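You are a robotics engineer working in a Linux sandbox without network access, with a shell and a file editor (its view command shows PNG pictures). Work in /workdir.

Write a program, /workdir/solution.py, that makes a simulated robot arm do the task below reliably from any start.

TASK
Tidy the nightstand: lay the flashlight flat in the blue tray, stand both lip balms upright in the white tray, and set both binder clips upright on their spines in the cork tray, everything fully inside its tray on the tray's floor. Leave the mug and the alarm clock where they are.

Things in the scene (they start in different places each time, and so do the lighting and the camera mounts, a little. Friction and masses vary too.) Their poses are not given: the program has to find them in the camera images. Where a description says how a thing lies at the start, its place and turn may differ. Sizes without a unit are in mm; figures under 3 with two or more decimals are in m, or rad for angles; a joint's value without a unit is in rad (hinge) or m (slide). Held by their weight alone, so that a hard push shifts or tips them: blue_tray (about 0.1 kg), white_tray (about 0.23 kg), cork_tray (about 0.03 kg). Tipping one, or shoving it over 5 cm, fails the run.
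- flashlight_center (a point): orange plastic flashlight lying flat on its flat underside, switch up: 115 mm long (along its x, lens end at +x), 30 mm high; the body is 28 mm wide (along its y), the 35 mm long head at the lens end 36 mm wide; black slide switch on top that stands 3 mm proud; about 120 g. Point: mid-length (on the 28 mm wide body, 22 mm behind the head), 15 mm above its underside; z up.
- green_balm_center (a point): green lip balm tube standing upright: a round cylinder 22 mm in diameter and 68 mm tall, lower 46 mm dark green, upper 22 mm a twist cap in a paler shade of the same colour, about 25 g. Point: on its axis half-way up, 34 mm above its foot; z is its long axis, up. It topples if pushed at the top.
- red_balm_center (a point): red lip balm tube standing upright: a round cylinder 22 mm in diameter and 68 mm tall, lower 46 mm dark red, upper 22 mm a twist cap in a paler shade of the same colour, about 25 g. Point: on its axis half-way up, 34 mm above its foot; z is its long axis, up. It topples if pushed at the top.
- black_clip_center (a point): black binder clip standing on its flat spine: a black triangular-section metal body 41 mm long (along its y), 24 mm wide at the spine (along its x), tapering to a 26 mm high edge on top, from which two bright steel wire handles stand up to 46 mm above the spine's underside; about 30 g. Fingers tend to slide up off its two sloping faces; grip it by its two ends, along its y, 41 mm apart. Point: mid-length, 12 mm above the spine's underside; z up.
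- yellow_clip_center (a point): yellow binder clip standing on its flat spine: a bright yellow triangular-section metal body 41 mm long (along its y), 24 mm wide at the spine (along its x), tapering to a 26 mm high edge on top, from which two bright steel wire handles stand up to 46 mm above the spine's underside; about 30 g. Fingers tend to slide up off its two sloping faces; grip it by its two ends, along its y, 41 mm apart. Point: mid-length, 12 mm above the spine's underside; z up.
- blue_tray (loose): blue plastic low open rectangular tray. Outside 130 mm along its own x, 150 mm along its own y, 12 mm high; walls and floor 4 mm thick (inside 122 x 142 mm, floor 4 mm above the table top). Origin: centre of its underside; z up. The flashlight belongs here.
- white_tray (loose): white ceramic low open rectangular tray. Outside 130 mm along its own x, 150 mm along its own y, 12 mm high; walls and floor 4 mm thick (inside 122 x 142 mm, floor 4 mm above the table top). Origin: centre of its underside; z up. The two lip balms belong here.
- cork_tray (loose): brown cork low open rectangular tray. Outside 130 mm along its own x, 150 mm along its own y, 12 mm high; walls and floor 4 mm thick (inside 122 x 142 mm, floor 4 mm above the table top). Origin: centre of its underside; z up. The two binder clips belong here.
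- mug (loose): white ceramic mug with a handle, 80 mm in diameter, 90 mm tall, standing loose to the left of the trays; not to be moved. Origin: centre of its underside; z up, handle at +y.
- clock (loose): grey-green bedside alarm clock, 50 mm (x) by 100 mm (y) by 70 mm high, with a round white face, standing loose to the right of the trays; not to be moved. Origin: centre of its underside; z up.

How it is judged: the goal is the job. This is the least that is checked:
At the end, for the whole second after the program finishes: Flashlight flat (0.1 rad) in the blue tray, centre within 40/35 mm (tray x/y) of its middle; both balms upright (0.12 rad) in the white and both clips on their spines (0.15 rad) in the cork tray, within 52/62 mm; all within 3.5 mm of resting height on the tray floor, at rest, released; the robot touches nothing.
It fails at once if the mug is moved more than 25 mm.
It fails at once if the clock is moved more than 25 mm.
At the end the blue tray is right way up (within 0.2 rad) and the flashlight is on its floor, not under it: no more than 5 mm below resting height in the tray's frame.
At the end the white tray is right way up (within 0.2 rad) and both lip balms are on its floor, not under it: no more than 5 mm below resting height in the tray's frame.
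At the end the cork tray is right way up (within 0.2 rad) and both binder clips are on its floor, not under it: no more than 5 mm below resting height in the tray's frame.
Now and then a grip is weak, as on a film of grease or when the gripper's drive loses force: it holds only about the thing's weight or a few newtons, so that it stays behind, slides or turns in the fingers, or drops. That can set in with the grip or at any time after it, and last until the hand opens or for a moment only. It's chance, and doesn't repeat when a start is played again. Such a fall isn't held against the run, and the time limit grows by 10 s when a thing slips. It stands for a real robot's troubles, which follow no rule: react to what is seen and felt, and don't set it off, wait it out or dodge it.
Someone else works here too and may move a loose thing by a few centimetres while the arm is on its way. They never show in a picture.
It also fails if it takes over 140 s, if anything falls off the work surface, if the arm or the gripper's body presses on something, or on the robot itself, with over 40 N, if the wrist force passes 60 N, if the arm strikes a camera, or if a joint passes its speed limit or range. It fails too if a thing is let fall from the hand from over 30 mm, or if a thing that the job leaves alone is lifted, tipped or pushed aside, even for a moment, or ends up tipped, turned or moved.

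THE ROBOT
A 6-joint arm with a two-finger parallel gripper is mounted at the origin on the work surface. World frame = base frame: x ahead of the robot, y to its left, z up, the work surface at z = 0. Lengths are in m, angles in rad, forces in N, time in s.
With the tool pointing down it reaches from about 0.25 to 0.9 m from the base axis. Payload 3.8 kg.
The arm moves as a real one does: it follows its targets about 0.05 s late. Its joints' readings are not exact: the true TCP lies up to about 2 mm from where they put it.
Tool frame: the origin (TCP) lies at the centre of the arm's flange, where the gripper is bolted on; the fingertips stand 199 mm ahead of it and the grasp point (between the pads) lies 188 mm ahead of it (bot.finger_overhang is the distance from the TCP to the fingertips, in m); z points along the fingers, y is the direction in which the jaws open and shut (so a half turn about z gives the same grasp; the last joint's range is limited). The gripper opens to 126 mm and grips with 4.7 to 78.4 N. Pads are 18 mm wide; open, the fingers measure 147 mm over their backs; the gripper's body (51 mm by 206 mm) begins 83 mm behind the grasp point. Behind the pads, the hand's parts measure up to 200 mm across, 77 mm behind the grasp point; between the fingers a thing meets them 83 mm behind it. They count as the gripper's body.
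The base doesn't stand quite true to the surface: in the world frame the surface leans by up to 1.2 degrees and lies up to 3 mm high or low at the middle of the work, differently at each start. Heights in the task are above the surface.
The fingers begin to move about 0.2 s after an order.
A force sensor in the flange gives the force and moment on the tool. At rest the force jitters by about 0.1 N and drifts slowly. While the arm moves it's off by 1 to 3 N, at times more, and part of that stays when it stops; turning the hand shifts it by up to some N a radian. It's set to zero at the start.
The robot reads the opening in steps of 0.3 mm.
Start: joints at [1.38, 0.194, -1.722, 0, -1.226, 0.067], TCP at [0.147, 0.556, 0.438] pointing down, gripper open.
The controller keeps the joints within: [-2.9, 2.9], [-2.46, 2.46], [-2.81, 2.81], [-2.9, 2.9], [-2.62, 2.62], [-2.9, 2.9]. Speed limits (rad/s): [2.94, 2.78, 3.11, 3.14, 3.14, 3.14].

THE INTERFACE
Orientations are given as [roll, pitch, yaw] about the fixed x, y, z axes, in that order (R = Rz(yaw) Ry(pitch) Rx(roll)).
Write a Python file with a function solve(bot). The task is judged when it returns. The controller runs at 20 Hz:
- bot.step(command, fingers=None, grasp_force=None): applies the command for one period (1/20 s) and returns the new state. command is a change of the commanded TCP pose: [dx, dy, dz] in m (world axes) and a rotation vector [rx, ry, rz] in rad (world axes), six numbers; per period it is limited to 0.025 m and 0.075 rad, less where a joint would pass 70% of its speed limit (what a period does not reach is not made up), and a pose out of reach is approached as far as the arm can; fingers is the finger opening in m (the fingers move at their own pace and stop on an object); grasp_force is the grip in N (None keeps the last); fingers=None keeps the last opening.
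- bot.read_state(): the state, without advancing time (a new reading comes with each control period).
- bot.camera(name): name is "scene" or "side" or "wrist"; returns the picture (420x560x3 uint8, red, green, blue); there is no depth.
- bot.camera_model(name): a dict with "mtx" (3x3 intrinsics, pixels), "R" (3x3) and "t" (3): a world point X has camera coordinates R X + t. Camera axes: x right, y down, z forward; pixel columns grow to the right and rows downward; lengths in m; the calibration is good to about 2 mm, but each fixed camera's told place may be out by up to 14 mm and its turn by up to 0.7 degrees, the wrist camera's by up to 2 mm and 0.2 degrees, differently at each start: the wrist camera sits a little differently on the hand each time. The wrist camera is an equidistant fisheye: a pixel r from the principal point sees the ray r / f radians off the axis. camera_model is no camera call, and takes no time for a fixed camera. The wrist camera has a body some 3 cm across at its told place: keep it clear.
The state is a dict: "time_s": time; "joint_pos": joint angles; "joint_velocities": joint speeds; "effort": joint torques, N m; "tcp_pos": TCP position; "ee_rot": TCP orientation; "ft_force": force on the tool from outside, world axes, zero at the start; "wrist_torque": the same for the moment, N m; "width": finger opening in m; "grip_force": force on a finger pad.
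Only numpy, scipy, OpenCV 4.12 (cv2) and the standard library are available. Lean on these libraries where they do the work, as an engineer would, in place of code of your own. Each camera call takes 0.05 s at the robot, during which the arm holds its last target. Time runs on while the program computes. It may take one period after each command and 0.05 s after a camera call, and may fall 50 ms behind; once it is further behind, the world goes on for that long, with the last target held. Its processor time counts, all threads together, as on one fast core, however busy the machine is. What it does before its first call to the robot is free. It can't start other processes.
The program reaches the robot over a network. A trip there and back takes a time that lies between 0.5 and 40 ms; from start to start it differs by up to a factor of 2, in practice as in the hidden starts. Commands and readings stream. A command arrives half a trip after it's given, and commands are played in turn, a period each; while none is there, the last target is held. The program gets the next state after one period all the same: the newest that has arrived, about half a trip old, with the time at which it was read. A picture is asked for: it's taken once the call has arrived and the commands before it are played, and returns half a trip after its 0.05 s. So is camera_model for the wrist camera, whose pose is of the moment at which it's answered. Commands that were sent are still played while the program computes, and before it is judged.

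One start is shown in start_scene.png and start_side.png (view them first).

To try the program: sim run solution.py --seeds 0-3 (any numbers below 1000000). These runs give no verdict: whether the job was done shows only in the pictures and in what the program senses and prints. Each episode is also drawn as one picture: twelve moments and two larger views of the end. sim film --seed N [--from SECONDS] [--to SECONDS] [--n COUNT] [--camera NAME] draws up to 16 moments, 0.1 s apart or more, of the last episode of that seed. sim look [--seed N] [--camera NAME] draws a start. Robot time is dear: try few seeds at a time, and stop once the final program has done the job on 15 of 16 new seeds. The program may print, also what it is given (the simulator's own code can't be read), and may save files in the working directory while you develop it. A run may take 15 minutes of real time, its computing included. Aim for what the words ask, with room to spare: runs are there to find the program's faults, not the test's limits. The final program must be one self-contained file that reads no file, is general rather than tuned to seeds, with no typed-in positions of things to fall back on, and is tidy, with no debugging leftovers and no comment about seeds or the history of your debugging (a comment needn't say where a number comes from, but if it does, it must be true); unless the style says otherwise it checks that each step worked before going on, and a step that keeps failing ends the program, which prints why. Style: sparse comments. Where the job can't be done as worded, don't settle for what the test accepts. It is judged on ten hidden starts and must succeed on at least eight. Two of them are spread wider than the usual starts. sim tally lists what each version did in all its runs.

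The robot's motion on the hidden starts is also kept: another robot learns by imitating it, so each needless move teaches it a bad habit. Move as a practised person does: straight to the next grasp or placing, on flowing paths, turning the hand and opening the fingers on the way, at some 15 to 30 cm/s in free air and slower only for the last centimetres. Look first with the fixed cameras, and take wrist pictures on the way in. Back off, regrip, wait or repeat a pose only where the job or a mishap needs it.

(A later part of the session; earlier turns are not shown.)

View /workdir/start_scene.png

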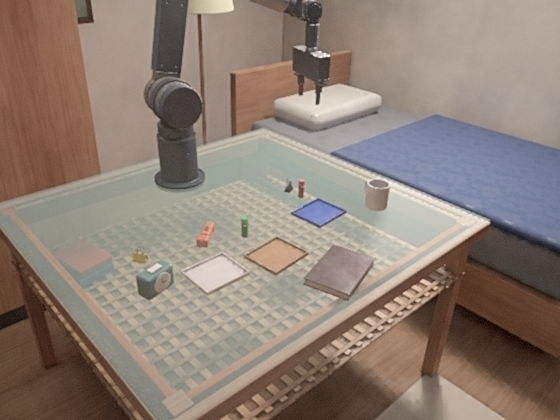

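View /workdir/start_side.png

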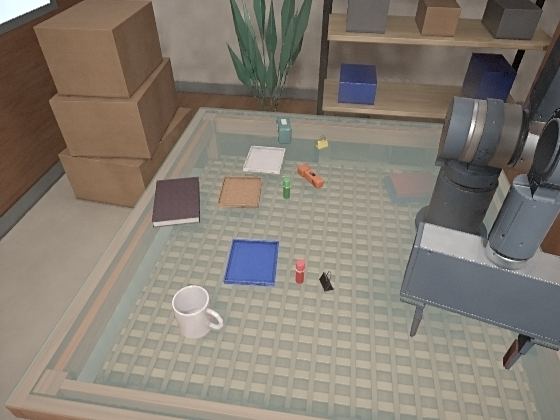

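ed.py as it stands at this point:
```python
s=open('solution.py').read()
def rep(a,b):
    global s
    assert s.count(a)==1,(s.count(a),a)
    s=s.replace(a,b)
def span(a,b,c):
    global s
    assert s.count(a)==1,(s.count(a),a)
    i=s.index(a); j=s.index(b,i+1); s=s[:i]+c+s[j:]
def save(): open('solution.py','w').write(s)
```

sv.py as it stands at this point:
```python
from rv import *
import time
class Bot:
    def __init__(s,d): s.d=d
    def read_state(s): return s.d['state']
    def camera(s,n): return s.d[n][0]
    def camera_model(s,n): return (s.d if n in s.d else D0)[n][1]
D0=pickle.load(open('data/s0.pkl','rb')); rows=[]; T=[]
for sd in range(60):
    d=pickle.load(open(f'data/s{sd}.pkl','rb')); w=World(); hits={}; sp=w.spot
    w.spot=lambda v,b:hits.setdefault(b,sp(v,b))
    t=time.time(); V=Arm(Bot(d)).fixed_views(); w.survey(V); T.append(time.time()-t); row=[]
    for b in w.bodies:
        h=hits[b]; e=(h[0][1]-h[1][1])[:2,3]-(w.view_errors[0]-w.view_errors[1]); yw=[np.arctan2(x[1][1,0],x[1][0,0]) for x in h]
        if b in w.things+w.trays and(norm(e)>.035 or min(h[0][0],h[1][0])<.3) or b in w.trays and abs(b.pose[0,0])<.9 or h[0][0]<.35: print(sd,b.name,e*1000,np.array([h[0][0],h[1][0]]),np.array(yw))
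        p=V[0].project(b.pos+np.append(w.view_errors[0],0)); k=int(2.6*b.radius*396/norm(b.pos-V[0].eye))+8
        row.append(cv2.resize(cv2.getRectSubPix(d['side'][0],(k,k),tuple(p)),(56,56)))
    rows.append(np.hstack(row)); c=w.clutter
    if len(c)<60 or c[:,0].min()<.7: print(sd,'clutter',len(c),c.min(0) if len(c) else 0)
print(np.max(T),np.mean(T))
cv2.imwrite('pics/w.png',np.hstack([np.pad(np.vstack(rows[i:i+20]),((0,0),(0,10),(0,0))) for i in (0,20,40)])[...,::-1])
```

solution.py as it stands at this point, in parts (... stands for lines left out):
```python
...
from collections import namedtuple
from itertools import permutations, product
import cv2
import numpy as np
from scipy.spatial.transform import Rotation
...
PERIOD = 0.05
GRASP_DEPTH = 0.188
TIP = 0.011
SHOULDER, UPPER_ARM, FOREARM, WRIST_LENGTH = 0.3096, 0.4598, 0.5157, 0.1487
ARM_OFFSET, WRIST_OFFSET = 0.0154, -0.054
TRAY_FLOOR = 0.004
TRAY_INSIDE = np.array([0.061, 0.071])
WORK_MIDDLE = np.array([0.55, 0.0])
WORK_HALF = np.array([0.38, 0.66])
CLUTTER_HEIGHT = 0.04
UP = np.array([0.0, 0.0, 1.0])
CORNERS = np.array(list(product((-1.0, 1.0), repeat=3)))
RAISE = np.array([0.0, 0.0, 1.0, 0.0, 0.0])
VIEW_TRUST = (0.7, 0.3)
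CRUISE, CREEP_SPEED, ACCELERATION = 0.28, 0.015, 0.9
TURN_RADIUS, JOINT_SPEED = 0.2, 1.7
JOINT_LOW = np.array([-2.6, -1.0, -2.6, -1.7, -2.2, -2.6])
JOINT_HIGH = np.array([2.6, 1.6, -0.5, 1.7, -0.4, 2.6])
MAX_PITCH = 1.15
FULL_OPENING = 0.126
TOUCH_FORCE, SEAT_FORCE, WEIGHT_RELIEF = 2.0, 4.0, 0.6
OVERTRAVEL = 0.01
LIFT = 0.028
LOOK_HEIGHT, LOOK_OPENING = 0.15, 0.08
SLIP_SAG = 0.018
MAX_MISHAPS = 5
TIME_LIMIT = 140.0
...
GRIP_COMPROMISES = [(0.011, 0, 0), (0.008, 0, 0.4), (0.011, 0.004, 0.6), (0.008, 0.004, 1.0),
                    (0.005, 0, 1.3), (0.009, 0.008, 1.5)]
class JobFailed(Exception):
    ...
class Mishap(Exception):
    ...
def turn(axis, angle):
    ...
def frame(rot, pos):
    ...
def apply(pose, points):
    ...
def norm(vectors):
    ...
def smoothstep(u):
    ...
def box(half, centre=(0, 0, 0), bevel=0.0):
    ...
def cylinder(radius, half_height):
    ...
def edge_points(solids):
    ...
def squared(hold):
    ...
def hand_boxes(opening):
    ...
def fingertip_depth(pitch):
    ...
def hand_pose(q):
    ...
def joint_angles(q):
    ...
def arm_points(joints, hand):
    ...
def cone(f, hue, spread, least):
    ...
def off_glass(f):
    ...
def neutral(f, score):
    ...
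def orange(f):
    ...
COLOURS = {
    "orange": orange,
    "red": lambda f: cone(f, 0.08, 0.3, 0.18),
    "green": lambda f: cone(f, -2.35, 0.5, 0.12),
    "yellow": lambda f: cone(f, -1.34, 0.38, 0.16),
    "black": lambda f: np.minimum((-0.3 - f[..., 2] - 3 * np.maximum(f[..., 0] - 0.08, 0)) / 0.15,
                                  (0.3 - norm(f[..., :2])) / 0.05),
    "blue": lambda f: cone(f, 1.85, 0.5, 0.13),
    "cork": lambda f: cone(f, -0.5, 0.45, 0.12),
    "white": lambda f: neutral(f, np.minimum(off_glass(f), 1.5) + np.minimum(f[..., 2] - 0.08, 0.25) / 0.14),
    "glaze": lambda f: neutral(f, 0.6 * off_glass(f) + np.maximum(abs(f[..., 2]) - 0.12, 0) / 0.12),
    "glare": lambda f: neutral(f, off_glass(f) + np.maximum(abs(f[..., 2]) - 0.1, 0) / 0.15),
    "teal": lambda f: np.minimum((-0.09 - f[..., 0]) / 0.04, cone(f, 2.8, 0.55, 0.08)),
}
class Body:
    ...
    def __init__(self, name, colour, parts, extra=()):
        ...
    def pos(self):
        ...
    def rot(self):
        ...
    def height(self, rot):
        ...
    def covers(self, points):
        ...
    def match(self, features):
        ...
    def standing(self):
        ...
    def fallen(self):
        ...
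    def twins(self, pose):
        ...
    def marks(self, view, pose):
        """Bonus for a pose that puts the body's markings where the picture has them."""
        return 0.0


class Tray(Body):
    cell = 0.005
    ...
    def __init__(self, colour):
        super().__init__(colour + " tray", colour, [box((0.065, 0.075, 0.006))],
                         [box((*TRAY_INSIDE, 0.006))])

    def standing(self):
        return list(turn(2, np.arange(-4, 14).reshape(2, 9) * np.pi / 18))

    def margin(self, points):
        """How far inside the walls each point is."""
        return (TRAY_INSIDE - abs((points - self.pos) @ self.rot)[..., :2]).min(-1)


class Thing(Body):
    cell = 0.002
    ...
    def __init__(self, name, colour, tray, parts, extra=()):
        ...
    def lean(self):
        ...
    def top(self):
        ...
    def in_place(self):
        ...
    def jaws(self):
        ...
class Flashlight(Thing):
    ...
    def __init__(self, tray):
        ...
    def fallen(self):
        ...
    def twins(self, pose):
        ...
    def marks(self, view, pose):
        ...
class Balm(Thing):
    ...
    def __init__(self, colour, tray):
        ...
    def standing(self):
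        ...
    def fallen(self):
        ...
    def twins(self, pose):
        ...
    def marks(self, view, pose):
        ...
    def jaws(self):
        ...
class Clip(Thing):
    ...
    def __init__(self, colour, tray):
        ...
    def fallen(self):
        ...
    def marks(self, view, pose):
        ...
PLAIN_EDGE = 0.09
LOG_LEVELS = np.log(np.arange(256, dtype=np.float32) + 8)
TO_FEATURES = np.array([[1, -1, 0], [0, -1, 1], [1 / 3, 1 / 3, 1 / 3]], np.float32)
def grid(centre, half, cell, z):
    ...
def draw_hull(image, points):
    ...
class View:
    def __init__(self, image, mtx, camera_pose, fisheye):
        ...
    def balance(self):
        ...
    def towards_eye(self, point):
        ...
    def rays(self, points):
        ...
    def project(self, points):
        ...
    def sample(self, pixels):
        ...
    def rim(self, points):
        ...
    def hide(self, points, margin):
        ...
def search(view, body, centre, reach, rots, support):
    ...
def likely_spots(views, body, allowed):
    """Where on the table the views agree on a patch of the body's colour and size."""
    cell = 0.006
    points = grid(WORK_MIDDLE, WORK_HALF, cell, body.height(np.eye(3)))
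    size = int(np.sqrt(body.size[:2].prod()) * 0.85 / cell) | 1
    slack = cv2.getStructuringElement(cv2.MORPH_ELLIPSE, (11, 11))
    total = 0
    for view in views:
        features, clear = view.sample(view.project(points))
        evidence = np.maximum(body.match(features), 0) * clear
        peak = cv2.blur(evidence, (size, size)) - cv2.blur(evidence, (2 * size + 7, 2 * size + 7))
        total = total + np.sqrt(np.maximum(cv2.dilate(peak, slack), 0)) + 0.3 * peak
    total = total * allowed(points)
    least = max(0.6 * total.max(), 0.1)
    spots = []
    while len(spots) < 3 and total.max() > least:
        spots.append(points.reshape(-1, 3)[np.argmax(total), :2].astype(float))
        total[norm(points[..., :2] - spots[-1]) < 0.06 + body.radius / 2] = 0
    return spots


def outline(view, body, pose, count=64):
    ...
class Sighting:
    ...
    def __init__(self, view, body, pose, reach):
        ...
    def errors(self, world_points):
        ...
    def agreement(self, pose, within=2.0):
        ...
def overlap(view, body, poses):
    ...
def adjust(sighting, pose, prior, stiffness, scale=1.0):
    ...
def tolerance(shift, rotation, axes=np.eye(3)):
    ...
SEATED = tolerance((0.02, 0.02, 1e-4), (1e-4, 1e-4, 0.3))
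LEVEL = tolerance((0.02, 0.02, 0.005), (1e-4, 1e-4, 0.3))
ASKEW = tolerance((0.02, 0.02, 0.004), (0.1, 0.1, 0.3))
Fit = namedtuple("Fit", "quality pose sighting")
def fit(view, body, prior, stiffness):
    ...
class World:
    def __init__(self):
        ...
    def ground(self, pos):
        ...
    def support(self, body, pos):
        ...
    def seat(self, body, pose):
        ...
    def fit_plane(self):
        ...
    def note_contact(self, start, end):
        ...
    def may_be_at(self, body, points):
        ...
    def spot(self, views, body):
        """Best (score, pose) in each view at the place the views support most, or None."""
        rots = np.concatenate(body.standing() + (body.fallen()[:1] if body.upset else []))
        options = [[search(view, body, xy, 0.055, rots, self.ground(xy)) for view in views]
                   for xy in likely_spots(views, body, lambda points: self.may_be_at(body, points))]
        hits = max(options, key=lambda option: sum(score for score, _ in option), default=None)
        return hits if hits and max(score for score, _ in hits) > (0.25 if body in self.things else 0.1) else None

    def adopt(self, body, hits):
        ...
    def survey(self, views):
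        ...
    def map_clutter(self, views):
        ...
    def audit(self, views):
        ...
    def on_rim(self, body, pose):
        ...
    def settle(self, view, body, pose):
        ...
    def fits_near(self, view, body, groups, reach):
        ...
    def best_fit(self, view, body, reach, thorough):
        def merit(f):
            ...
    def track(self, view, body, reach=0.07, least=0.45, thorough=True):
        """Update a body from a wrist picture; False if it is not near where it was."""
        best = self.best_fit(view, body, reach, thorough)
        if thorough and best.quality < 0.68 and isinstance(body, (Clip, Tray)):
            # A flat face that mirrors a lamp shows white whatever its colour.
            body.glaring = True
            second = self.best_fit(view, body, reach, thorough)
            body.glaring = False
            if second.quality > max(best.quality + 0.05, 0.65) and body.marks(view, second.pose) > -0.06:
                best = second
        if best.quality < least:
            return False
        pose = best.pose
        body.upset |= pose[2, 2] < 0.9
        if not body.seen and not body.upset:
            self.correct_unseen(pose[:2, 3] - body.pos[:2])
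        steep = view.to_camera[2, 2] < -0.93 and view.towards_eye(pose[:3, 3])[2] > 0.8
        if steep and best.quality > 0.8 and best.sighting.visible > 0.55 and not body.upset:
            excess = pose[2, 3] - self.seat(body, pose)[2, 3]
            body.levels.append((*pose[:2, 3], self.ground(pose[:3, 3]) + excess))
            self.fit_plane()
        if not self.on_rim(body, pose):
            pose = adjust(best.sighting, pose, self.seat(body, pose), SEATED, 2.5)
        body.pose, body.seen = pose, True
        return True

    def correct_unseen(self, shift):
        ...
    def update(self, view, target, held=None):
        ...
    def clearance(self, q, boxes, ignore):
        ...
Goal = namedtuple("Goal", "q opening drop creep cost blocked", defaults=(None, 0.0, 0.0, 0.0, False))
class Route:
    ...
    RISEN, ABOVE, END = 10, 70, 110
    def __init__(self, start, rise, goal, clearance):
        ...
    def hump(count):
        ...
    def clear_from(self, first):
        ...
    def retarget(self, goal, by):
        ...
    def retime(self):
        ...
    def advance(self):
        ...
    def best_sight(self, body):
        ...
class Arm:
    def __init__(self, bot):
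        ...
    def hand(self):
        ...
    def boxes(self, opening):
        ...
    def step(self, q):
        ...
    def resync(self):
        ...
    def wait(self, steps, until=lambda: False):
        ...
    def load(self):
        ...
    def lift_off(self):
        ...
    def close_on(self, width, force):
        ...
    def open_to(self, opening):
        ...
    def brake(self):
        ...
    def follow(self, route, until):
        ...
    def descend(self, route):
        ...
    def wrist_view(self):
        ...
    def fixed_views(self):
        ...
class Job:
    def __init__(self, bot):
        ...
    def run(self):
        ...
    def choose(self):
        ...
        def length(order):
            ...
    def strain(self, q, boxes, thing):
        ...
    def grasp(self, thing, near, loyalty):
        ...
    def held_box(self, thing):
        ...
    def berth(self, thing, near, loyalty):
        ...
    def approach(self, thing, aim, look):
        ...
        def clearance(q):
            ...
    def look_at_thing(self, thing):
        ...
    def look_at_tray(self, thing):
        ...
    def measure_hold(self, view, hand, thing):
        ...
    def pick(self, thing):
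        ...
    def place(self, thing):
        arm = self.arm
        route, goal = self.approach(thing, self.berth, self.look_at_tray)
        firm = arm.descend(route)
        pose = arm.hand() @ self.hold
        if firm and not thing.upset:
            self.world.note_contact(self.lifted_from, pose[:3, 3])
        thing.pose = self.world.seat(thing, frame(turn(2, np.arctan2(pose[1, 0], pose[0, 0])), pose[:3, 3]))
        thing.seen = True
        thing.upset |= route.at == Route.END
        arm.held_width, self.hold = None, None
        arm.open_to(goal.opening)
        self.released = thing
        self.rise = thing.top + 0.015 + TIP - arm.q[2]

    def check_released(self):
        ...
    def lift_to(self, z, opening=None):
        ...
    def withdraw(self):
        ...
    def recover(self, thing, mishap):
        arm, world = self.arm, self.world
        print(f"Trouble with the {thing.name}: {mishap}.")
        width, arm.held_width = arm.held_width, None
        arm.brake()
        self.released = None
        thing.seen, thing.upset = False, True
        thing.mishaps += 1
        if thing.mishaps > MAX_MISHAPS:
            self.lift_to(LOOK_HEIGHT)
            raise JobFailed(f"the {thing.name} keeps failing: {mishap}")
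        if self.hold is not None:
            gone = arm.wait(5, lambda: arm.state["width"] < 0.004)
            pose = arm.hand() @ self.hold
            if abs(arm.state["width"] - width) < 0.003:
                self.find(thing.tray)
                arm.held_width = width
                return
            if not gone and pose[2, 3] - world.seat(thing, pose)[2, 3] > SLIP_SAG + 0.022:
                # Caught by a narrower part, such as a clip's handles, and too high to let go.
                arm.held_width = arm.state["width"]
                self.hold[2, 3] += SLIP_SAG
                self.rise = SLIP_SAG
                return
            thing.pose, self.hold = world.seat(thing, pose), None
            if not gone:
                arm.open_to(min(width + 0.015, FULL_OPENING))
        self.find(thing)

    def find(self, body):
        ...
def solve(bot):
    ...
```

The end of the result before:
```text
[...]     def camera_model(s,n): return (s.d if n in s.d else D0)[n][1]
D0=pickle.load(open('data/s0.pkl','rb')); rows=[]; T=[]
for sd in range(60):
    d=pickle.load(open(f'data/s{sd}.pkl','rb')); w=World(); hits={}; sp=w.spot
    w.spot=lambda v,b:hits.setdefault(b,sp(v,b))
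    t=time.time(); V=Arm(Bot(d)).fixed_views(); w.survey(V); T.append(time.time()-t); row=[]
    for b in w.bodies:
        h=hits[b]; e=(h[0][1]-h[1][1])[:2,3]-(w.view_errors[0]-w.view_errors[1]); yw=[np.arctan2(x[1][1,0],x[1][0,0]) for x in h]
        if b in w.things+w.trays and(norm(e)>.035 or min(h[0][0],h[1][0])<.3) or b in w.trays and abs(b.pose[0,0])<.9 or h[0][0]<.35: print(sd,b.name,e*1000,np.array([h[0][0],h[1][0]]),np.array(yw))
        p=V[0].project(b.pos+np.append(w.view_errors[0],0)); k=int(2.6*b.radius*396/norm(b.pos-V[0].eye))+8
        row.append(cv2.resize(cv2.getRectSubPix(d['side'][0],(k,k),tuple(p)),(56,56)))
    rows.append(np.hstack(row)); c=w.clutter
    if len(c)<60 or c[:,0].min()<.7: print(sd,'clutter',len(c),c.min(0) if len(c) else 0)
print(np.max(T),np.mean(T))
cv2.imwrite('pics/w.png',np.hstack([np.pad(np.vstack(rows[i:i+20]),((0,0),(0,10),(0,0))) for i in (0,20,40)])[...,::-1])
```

```bash
cd /workdir && sed -n 398,430p solution.py; sed -n 1005,1090p solution.py; cat rv.py; cat probe0.py; ls data | grep '^s' | wc -l; cat ends.py
```

```bash
cd /workdir && export OPENBLAS_NUM_THREADS=1 && python3 -c "
import pickle,cv2,numpy as np
d=pickle.load(open('data/s60.pkl','rb'))
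cv2.imwrite('pics/a.png',cv2.resize(np.hstack([d['side'][0],d['scene'][0]]),None,fx=1.6,fy=1.6)[...,::-1])"
```

View /workdir/pics/a.png

```text


def grid(centre, half, cell, z):
    nx, ny = np.ceil(np.broadcast_to(half, 2) / cell).astype(int)
    points = np.full((2 * nx + 1, 2 * ny + 1, 3), z, np.float32)
    points[..., 0] = centre[0] + cell * np.arange(-nx, nx + 1)[:, None]
    points[..., 1] = centre[1] + cell * np.arange(-ny, ny + 1)
    return points


def draw_hull(image, points):
    hull = cv2.convexHull(np.round(points * 16).astype(np.int32))
    cv2.fillConvexPoly(image, hull, 1, shift=4)


class View:
    def __init__(self, image, mtx, camera_pose, fisheye):
        self.mtx, self.fisheye = np.asarray(mtx), fisheye
        self.eye = camera_pose[:3, 3]
        self.to_camera = np.linalg.inv(camera_pose)
        self.clear = np.ones(image.shape[:2], np.uint8)
        levels = cv2.LUT(cv2.GaussianBlur(image, (3, 3), 0.7), LOG_LEVELS)
        self.features = cv2.transform(levels, TO_FEATURES)
        self.glass = np.zeros(3, np.float32)

    def balance(self):
        features, clear = self.sample(self.project(grid(WORK_MIDDLE, 0.8 * WORK_HALF, 0.013, 0)))
        features = features[clear]
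        if len(features) > 30:
            # The glass is the greenest large surface.
            tint = off_glass(features)
            self.glass = np.median(features[tint < np.quantile(tint, 0.25) + 1.2], axis=0)

                break

    def open_to(self, opening):
        enough = 0.4 * self.state["width"] + 0.6 * opening - 0.001
        self.opening = max(opening, self.state["width"])
        for _ in range(4):
            if self.wait(14, lambda: self.state["width"] > enough):
                self.resync()
                return
            self.lift_off()
            self.step(self.q + 0.004 * RAISE)
        raise JobFailed("the fingers do not open")

    def brake(self):
        velocity = self.velocity
        count = int(norm(velocity * (1, 1, 1, TURN_RADIUS, TURN_RADIUS)) / (1.5 * ACCELERATION * PERIOD ** 2))
        for k in range(count, 0, -1):
            self.step(self.q + velocity * k / (count + 1))

    def follow(self, route, until):
        while route.at < until:
            self.step(route.advance())

    def descend(self, route):
        """Follow the route to its end or to a contact; True if the contact was a firm one."""
        while route.at < Route.END:
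            self.free_load = np.median(self.loads[-7:])
            self.step(route.advance())
            if self.load > (SEAT_FORCE if self.held_width else TOUCH_FORCE + 30 * route.speed):
                self.step(self.q + np.clip(self.hand()[2, 3] - self.q[2], 0.0015, 0.01) * RAISE)
                if not self.held_width:
                    self.lift_off()
                self.velocity = np.zeros(5)
                return True
            # In a weak grip the thing slides as it lands, and little more than its weight comes off.
            due = self.held_width and self.hand()[2, 3] < route.q[-1, 2] + OVERTRAVEL - 0.001
            if due and np.median(self.loads[-4:]) - np.mean(self.loads[-20:-7]) > WEIGHT_RELIEF:
                break
        return False

    def wrist_view(self):
        before, start = self.hand(), self.state["time_s"]
        image = self.bot.camera("wrist")
        self.state = self.bot.read_state()
        after = self.hand()
        # The exposure is one period older than the state that follows it.
        share = np.clip(1 - PERIOD / max(self.state["time_s"] - start, PERIOD), 0, 1)
        spin = cv2.Rodrigues(after[:3, :3] @ before[:3, :3].T)[0]
        hand = frame(cv2.Rodrigues(share * spin)[0] @ before[:3, :3], (before + share * (after - before))[:3, 3])
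        view = View(image, self.wrist_mtx, hand @ self.mount, fisheye=True)
        for half, centre in hand_boxes(self.state["width"]):
            view.hide(apply(hand, box(half, centre)), 3)
        view.balance()
        return view, hand

    def fixed_views(self):
        views = []
        for name in ("side", "scene"):
            model = self.bot.camera_model(name)
            view = View(self.bot.camera(name), model["mtx"], np.linalg.inv(frame(model["R"], model["t"])),
                        fisheye=False)
            for half, centre in hand_boxes(self.state["width"]):
                view.hide(apply(self.hand(), box(np.add(half, 0.012), centre)), 5)
            links = arm_points(self.state["joint_pos"], self.hand())
            for a, b, radius in zip(links, links[1:], (0.1, 0.09, 0.07, 0.05)):
                view.hide(np.vstack([a + radius * CORNERS, b + radius * CORNERS]), 3)
            view.balance()
            views.append(view)
        self.state = self.bot.read_state()
        return views


# ---------------------------------------------------------------- the job

class Job:
    def __init__(self, bot):
        self.world = World()
        self.arm = Arm(bot)
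        self.hold = None
        self.lifted_from = None
        self.released = None
        self.rise = 0.0

    def run(self):
        self.world.survey(self.arm.fixed_views())
        while True:
from solution import *
import pickle,sys
np.set_printoptions(precision=2,suppress=True,linewidth=200)
Mt=frame(cv2.Rodrigues(np.array([-0.19792,-0.19957,1.56178]))[0],(0.07365,-0.02151,0.0193-.188))
def load(seed): return pickle.load(open(f'data/r{seed}.pkl','rb'))[0]
def mk(r):
    v=View(r['im'],r['mtx'],r['pose'],r['fish']); H=r['pose']@np.linalg.inv(Mt)
    if r['fish']:
        for h,c in hand_boxes(r['width']): v.hide(apply(H,box(h,c)),3)
    v.balance(); return v,H
import numpy as np, pickle
def solve(bot):
    d={'state':bot.read_state()}
    for n in ('scene','side'):
        d[n]=(bot.camera(n),bot.camera_model(n))
    pickle.dump(d,open('data/tmp.pkl','wb'))
61
import cv2,glob,sys,os,numpy as np
a=int(sys.argv[1])
for j in (0,1):
    o=[]
    for s in range(a+8*j,a+8*j+8):
        f=glob.glob(f'pics/film_*_{s}.png')
        if not f: o.append(np.zeros((450,900,3),'u1')); continue
        im=cv2.imread(max(f,key=os.path.getmtime))[675:]; x=np.hstack([im[:,190:490],cv2.resize(im[100:370,690:1050],(600,450),interpolation=cv2.INTER_CUBIC)]); cv2.putText(x,str(s),(5,440),0,1,(0,255,255),2); o.append(x)
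    cv2.imwrite(f'pics/e{j}.png',np.vstack([np.hstack(o[i:i+2]) for i in range(0,8,2)]))
```

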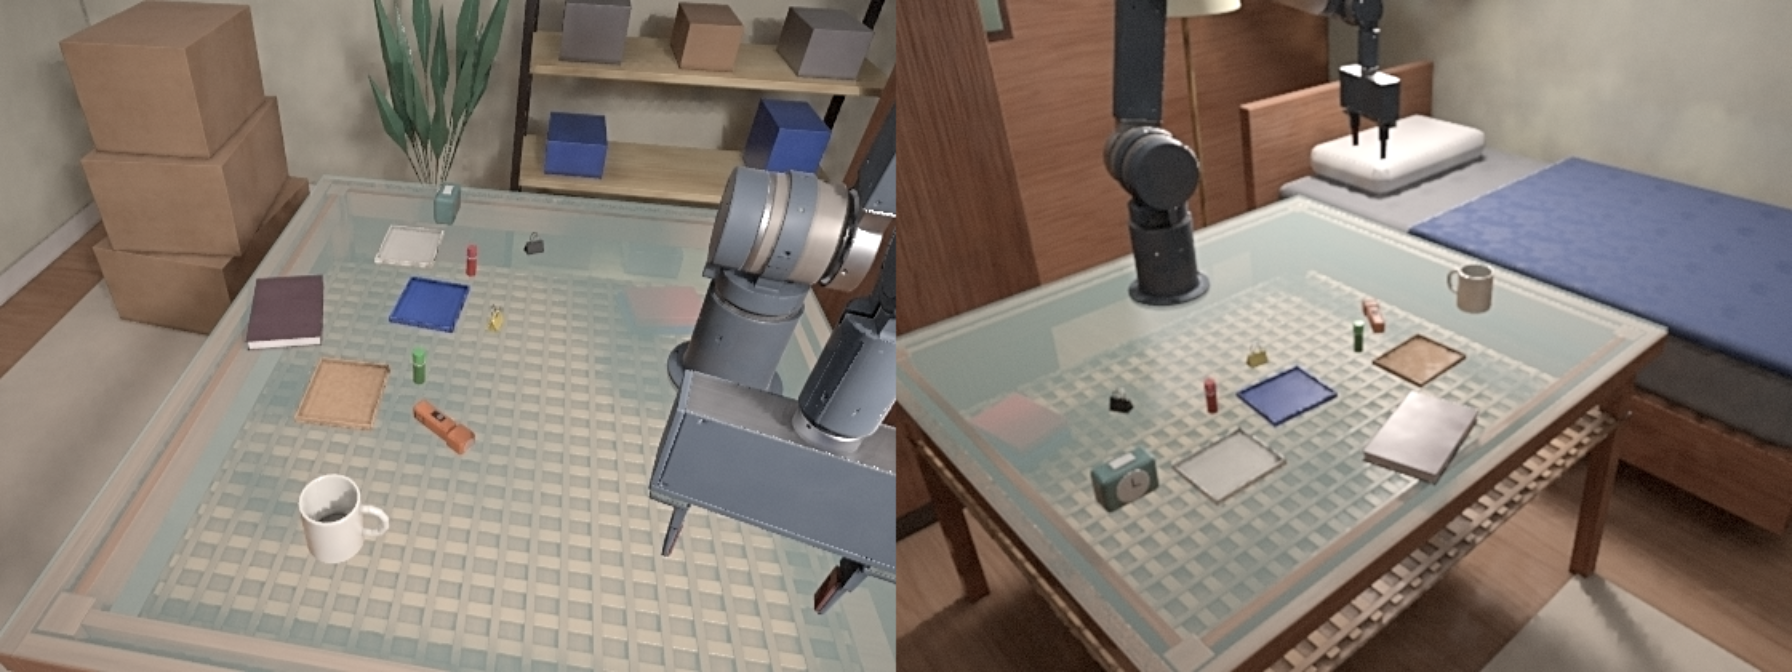

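```bash
cd /workdir && export OPENBLAS_NUM_THREADS=1 && cat > ws.py <<'E'
exec(open('sv.py').read().split('rows=[]')[0])
A=[];B=[]
for sd in range(61):
    d=pickle.load(open(f'data/s{sd}.pkl','rb')); w=World(); V=Arm(Bot(d)).fixed_views()
    if sd==60:
        m=w.may_be_at; w.may_be_at=lambda b,p: m(b,p)&(p[...,0]<.7)
    w.survey(V); t=w.trays[1]; a=[];b=[]
    for v,e in zip(V,w.view_errors):
        f,c=v.sample(v.project(grid(t.pos[:2]+e,.035,.005,.004))); f=np.median(f.reshape(-1,3),0); a+=[*f,off_glass(f)]
        f,c=v.sample(v.project(grid(np.median(w.clutter,0)[:2]+e,.035,.005,.025))); f=np.median(f.reshape(-1,3),0); b+=[*f,off_glass(f)]
    A.append(a+[*t.pos[:2]]);B.append(b+[*np.median(w.clutter,0)[:2]])
for X in (A,B): print(np.quantile(X,[0,.03,.1,.5,.9,.97,1],axis=0)); print(np.array(X[-1]))
E
python3 ws.py
```

```text
[[-0.01  0.02  0.16 -0.69 -0.02  0.01  0.01 -0.77  0.47 -0.37]
 [-0.01  0.03  0.19 -0.45 -0.    0.02  0.13 -0.44  0.49 -0.32]
 [-0.    0.03  0.26 -0.15  0.02  0.03  0.21 -0.17  0.52 -0.32]
 [ 0.01  0.05  0.33  0.71  0.03  0.05  0.29  0.69  0.62  0.04]
 [ 0.03  0.07  0.41  1.03  0.04  0.06  0.35  1.01  0.67  0.31]
 [ 0.04  0.07  0.44  1.18  0.04  0.06  0.38  1.11  0.7   0.34]
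 [ 0.04  0.07  0.45  1.26  0.05  0.08  0.41  1.26  0.7   0.37]]
[ 0.02  0.03  0.16 -0.06  0.03  0.01  0.01 -0.67  0.66 -0.32]
[[ 0.02 -0.18 -0.63 -1.7   0.04 -0.19 -0.85 -2.25   nan   nan]
 [ 0.04 -0.01 -0.57 -0.83  0.04 -0.15 -0.8  -0.72   nan   nan]
 [ 0.14  0.09 -0.54  4.02  0.06  0.04 -0.42  1.2    nan   nan]
 [ 0.17  0.12 -0.46  6.14  0.12  0.07 -0.27  3.39   nan   nan]
 [ 0.19  0.13 -0.34  6.78  0.22  0.1   0.09  5.72   nan   nan]
 [ 0.2   0.13 -0.18  7.23  0.3   0.11  0.14  6.36   nan   nan]
 [ 0.3   0.13 -0.11  7.36  0.32  0.11  0.26  6.93   nan   nan]]
[ 0.02 -0.02 -0.18 -1.7   0.28 -0.12 -0.84 -0.06   nan   nan]
numpy/_core/fromnumeric.py:3860: RuntimeWarning: Mean of empty slice.
  return _methods._mean(a, axis=axis, dtype=dtype,
numpy/_core/_methods.py:136: RuntimeWarning: invalid value encountered in divide
  ret = um.true_divide(
```

```bash
cd /workdir && export OPENBLAS_NUM_THREADS=1 && cat > e.py <<'E'
from ed import *
rep('''        """Bonus for a pose that puts the body's markings where the picture has them."""
        return 0.0
''','''        """Bonus for a pose that puts the body's markings where the picture has them."""
        return 0.0

    def ruled_out(self, view, pose):
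        return False
''')
rep('''    def margin(self, points):
        """How far inside''','''    def ruled_out(self, view, pose):
        """Glare can whiten a dark cover in one view, but the white tray is dark in none."""
        features, clear = view.sample(view.project(grid(pose[:2, 3], 0.05, 0.01, pose[2, 3])))
        return self.colour == "white" and np.mean(clear & (features[..., 2] < -0.2)) > 0.4

    def margin(self, points):
        """How far inside''')
rep("least = max(0.6 * total.max(), 0.1)","least = max((0.35 if isinstance(body, Tray) else 0.6) * total.max(), 0.1)")
rep('''        rots = np.concatenate(body.standing() + (body.fallen()[:1]''','''        def backing(option):
            _, pose = max(option, key=lambda hit: hit[0])
            return sum(score - body.ruled_out(view, pose) for view, (score, _) in zip(views, option))

        rots = np.concatenate(body.standing() + (body.fallen()[:1]''')
rep("hits = max(options, key=lambda option: sum(score for score, _ in option), default=None)","hits = max(options, key=backing, default=None)")
rep('''        if best.quality < least:
            return False
        pose = best.pose''','''        if best.quality < least:
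            return False
        pose = best.pose''')
rep("and isinstance(body, (Clip, Tray)):",'and isinstance(body, (Clip, Tray)) and body.colour != "white":')
rep('''        pose = arm.hand() @ self.hold
        if firm and not thing.upset:
''','''        pose = arm.hand() @ self.hold
        if firm and not thing.upset:
            if arm.hand()[2, 3] > goal.q[2] + OVERTRAVEL + 0.014:
                raise Mishap("it met something above the tray's floor")
''')
save()
E
python3 e.py; sed -i 's/range(60)/[*range(1,61)]/' sv.py; python3 sv.py
cat > ws.py <<'E'
exec(open('sv.py').read().split('rows=[]')[0])
for sd in range(61):
    d=pickle.load(open(f'data/s{sd}.pkl','rb')); w=World(); V=Arm(Bot(d)).fixed_views()
    for b in w.trays:
        rots=np.concatenate(b.standing()); o=[]
        for xy in likely_spots(V,b,lambda p:w.may_be_at(b,p)):
            h=[search(v,b,xy,.055,rots,0) for v in V]; p=max(h,key=lambda x:x[0])[1]
            dk=[np.mean(v.sample(v.project(grid(p[:2,3],.05,.01,p[2,3])))[0][...,2]<-.2) for v in V]
            o.append([sum(x[0] for x in h)-sum(b.ruled_out(v,p) for v in V),h[0][0],h[1][0],*dk,*p[:2,3]])
        o=np.array(sorted(o,reverse=True)); o=o[[0]+[i for i in range(1,len(o)) if norm(o[i,-2:]-o[0,-2:])>.06]]
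        if o[0,0]<.8 or len(o)>1 and o[0,0]-o[1,0]<.7 or b.colour=='white' and o[0,3:5].max()>.1: print(sd,b.name,*o[:2])
E
python3 ws.py
```

View /workdir/pics/w.png

```text
6 blue tray [0.  7.5] [0.79 0.1 ] [0. 0.]
6 flashlight [ 8.  -0.5] [0.7  0.21] [0.79 1.31]
13 white tray [  2. -11.] [0.71 0.77] [-0.17  1.57]
14 black clip [17. -6.] [0.82 0.13] [2.09 0.26]
20 flashlight [ 15. -26.] [0.52 0.12] [1.83 1.83]
22 green balm [  9.  -14.5] [0.81 0.18] [0. 0.]
31 flashlight [ 17.5 -16.5] [0.65 0.21] [2.36 2.36]
34 green balm [-1.   2.5] [0.78 0.26] [0. 0.]
34 yellow clip [19.  -7.5] [0.79 0.13] [1.05 0.79]
34 clutter 0 0
35 clock [ 9.  12.5] [0.34 0.24] [0.   0.52]
35 red balm [-7.  52.5] [0.26 0.82] [0. 0.]
37 yellow clip [-12.5  21.5] [0.77 0.28] [1.57 0.79]
37 clutter 0 0
40 clutter 0 0
41 flashlight [ 18. -34.] [0.72 0.59] [2.62 2.62]
45 flashlight [ 1.  -1.5] [0.59 0.26] [2.09 2.09]
45 yellow clip [ -1.  -11.5] [0.79 0.13] [0.79 0.79]
45 clutter 0 0
49 black clip [-32.5  21.5] [0.14 0.82] [0.26 1.31]
51 clutter 0 0
59 flashlight [-23.5  48.5] [0.67 0.23] [1.83 2.36]
59 yellow clip [-4.5 20.5] [0.79 0.21] [0.79 0.52]
59 clutter 174 [ 0.7  -0.15  0.04]
60 white tray [19.5  6.5] [0.13 0.64] [0.52 0.35]
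60 flashlight [-9.5  7.5] [0.65 0.15] [2.62 2.36]
60 clutter 0 0
0.5979485511779785 0.44769456386566164
0 blue tray [1.58 0.91 0.67 0.01 0.16 0.53 0.35] [0.89 0.27 0.63 0.05 0.08 0.48 0.43]
10 white tray [1.45 0.74 0.71 0.   0.   0.6  0.27] [0.87 0.49 0.38 0.   0.   0.59 0.38]
11 blue tray [ 1.53  0.67  0.86  0.41  0.78  0.59 -0.35] [ 0.87  0.49  0.39  0.17  0.43  0.62 -0.29]
27 blue tray [ 1.62  0.73  0.89  0.82  1.    0.59 -0.34] [ 0.96  0.54  0.42  0.83  0.59  0.56 -0.28]
30 blue tray [ 1.54  0.65  0.89  0.88  1.    0.6  -0.26] [ 0.85  0.55  0.3   0.84  0.6   0.61 -0.32]
36 blue tray [ 1.53  0.68  0.85  0.83  0.98  0.59 -0.19] [ 0.88  0.58  0.3   0.9   0.62  0.59 -0.26]
40 blue tray [1.43 0.69 0.74 0.9  0.   0.6  0.06] [ 0.77  0.48  0.28  0.83  0.26  0.61 -0.02]
41 blue tray [1.5  0.66 0.84 0.07 0.02 0.65 0.01] [ 0.93  0.66  0.27  0.32  0.18  0.67 -0.07]
43 blue tray [ 1.53  0.66  0.87  0.34  0.02  0.67 -0.03] [ 0.92  0.62  0.3   0.71  0.21  0.68 -0.11]
45 blue tray [1.07 0.73 0.34 1.   0.09 0.7  0.01] [ 0.59  0.34  0.25  0.64  0.17  0.71 -0.05]
53 blue tray [ 1.49  0.68  0.82  0.77  0.93  0.48 -0.33] [ 0.88  0.63  0.24  0.99  0.5   0.49 -0.4 ]
53 white tray [1.42 0.76 0.67 0.   0.   0.56 0.32] [0.75 0.36 0.38 0.02 0.   0.54 0.4 ]
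60 white tray [-0.23  0.13  0.64  1.    0.    0.83 -0.01] [-0.55  0.42  0.02  0.07  0.57  0.58  0.4 ]
```

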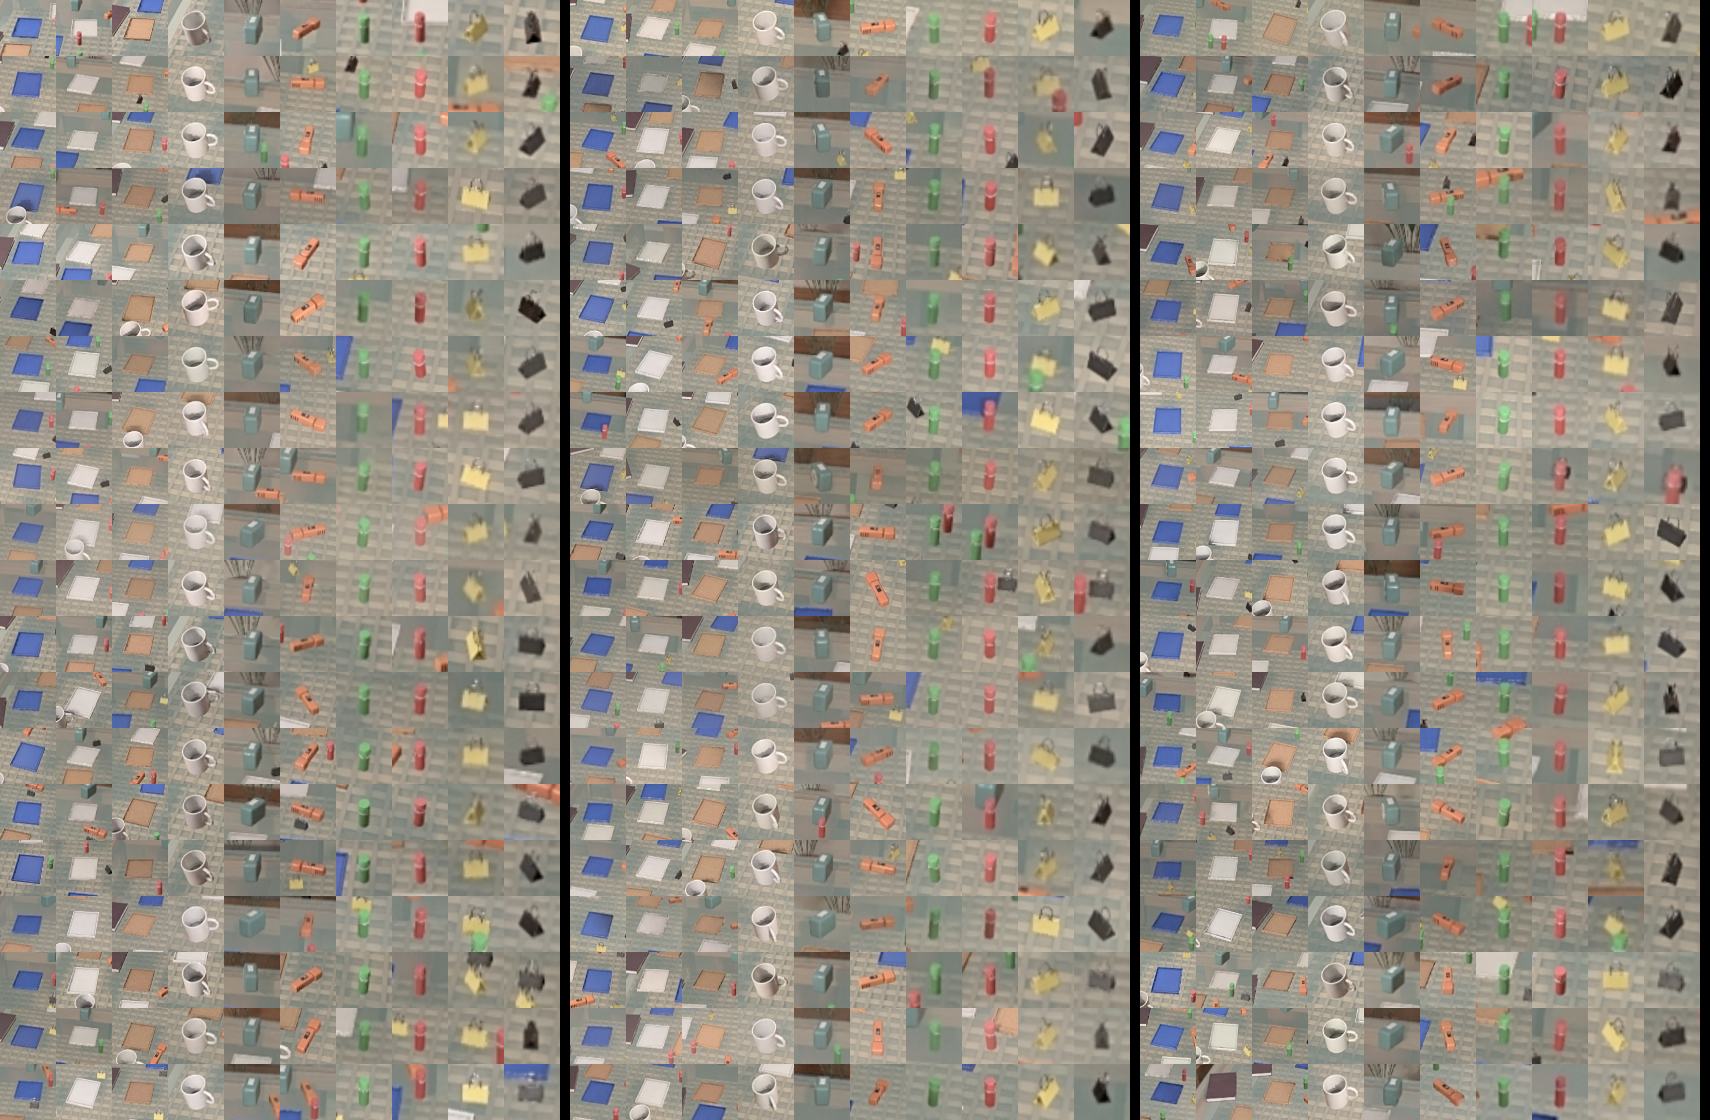

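```bash
cd /workdir && export OPENBLAS_NUM_THREADS=1 && cat > e.py <<'E'
from ed import *
rep('''    least = max((0.35 if isinstance(body, Tray) else 0.6) * total.max(), 0.1)
''','''    # White has many rivals, as glare or the mug can outshine the tray.
    count, share = (6, 0.2) if body.colour == "white" else (3, 0.6)
    least = max(share * total.max(), 0.1)
''')
rep("while len(spots) < 3 and","while len(spots) < count and")
save()
E
python3 e.py; python3 sv.py | tail -8; python3 ws.py | grep white
python3 - <<'E'
exec(open('sv.py').read().split('rows=[]')[0])
d=pickle.load(open(f'data/s60.pkl','rb')); w=World(); V=Arm(Bot(d)).fixed_views(); b=w.trays[1]
print(likely_spots(V,b,lambda p:w.may_be_at(b,p)))
E
```

```text
51 clutter 0 0
59 flashlight [-23.5  48.5] [0.67 0.23] [1.83 2.36]
59 yellow clip [-4.5 20.5] [0.79 0.21] [0.79 0.52]
59 clutter 174 [ 0.7  -0.15  0.04]
60 white tray [  0. -56.] [0.54 0.  ] [0.   0.87]
60 flashlight [-9. 15.] [0.65 0.15] [2.62 2.36]
60 clutter 0 0
0.6678965091705322 0.47116644779841105
10 white tray [1.45 0.74 0.71 0.   0.   0.6  0.27] [0.87 0.49 0.38 0.   0.   0.59 0.38]
17 white tray [1.53 0.81 0.72 0.   0.   0.59 0.25] [0.85 0.49 0.36 0.01 0.17 0.63 0.43]
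53 white tray [1.42 0.76 0.67 0.   0.   0.56 0.32] [0.75 0.36 0.38 0.02 0.   0.54 0.4 ]
60 white tray [ 0.54  0.54  0.    0.    0.11  0.65 -0.32] [0.32 0.05 0.27 0.   0.   0.15 0.68]
[array([0.81, 0.01]), array([ 0.84, -0.1 ]), array([0.6 , 0.41]), array([ 0.65, -0.3 ]), array([0.79, 0.12]), array([0.17, 0.63])]
```

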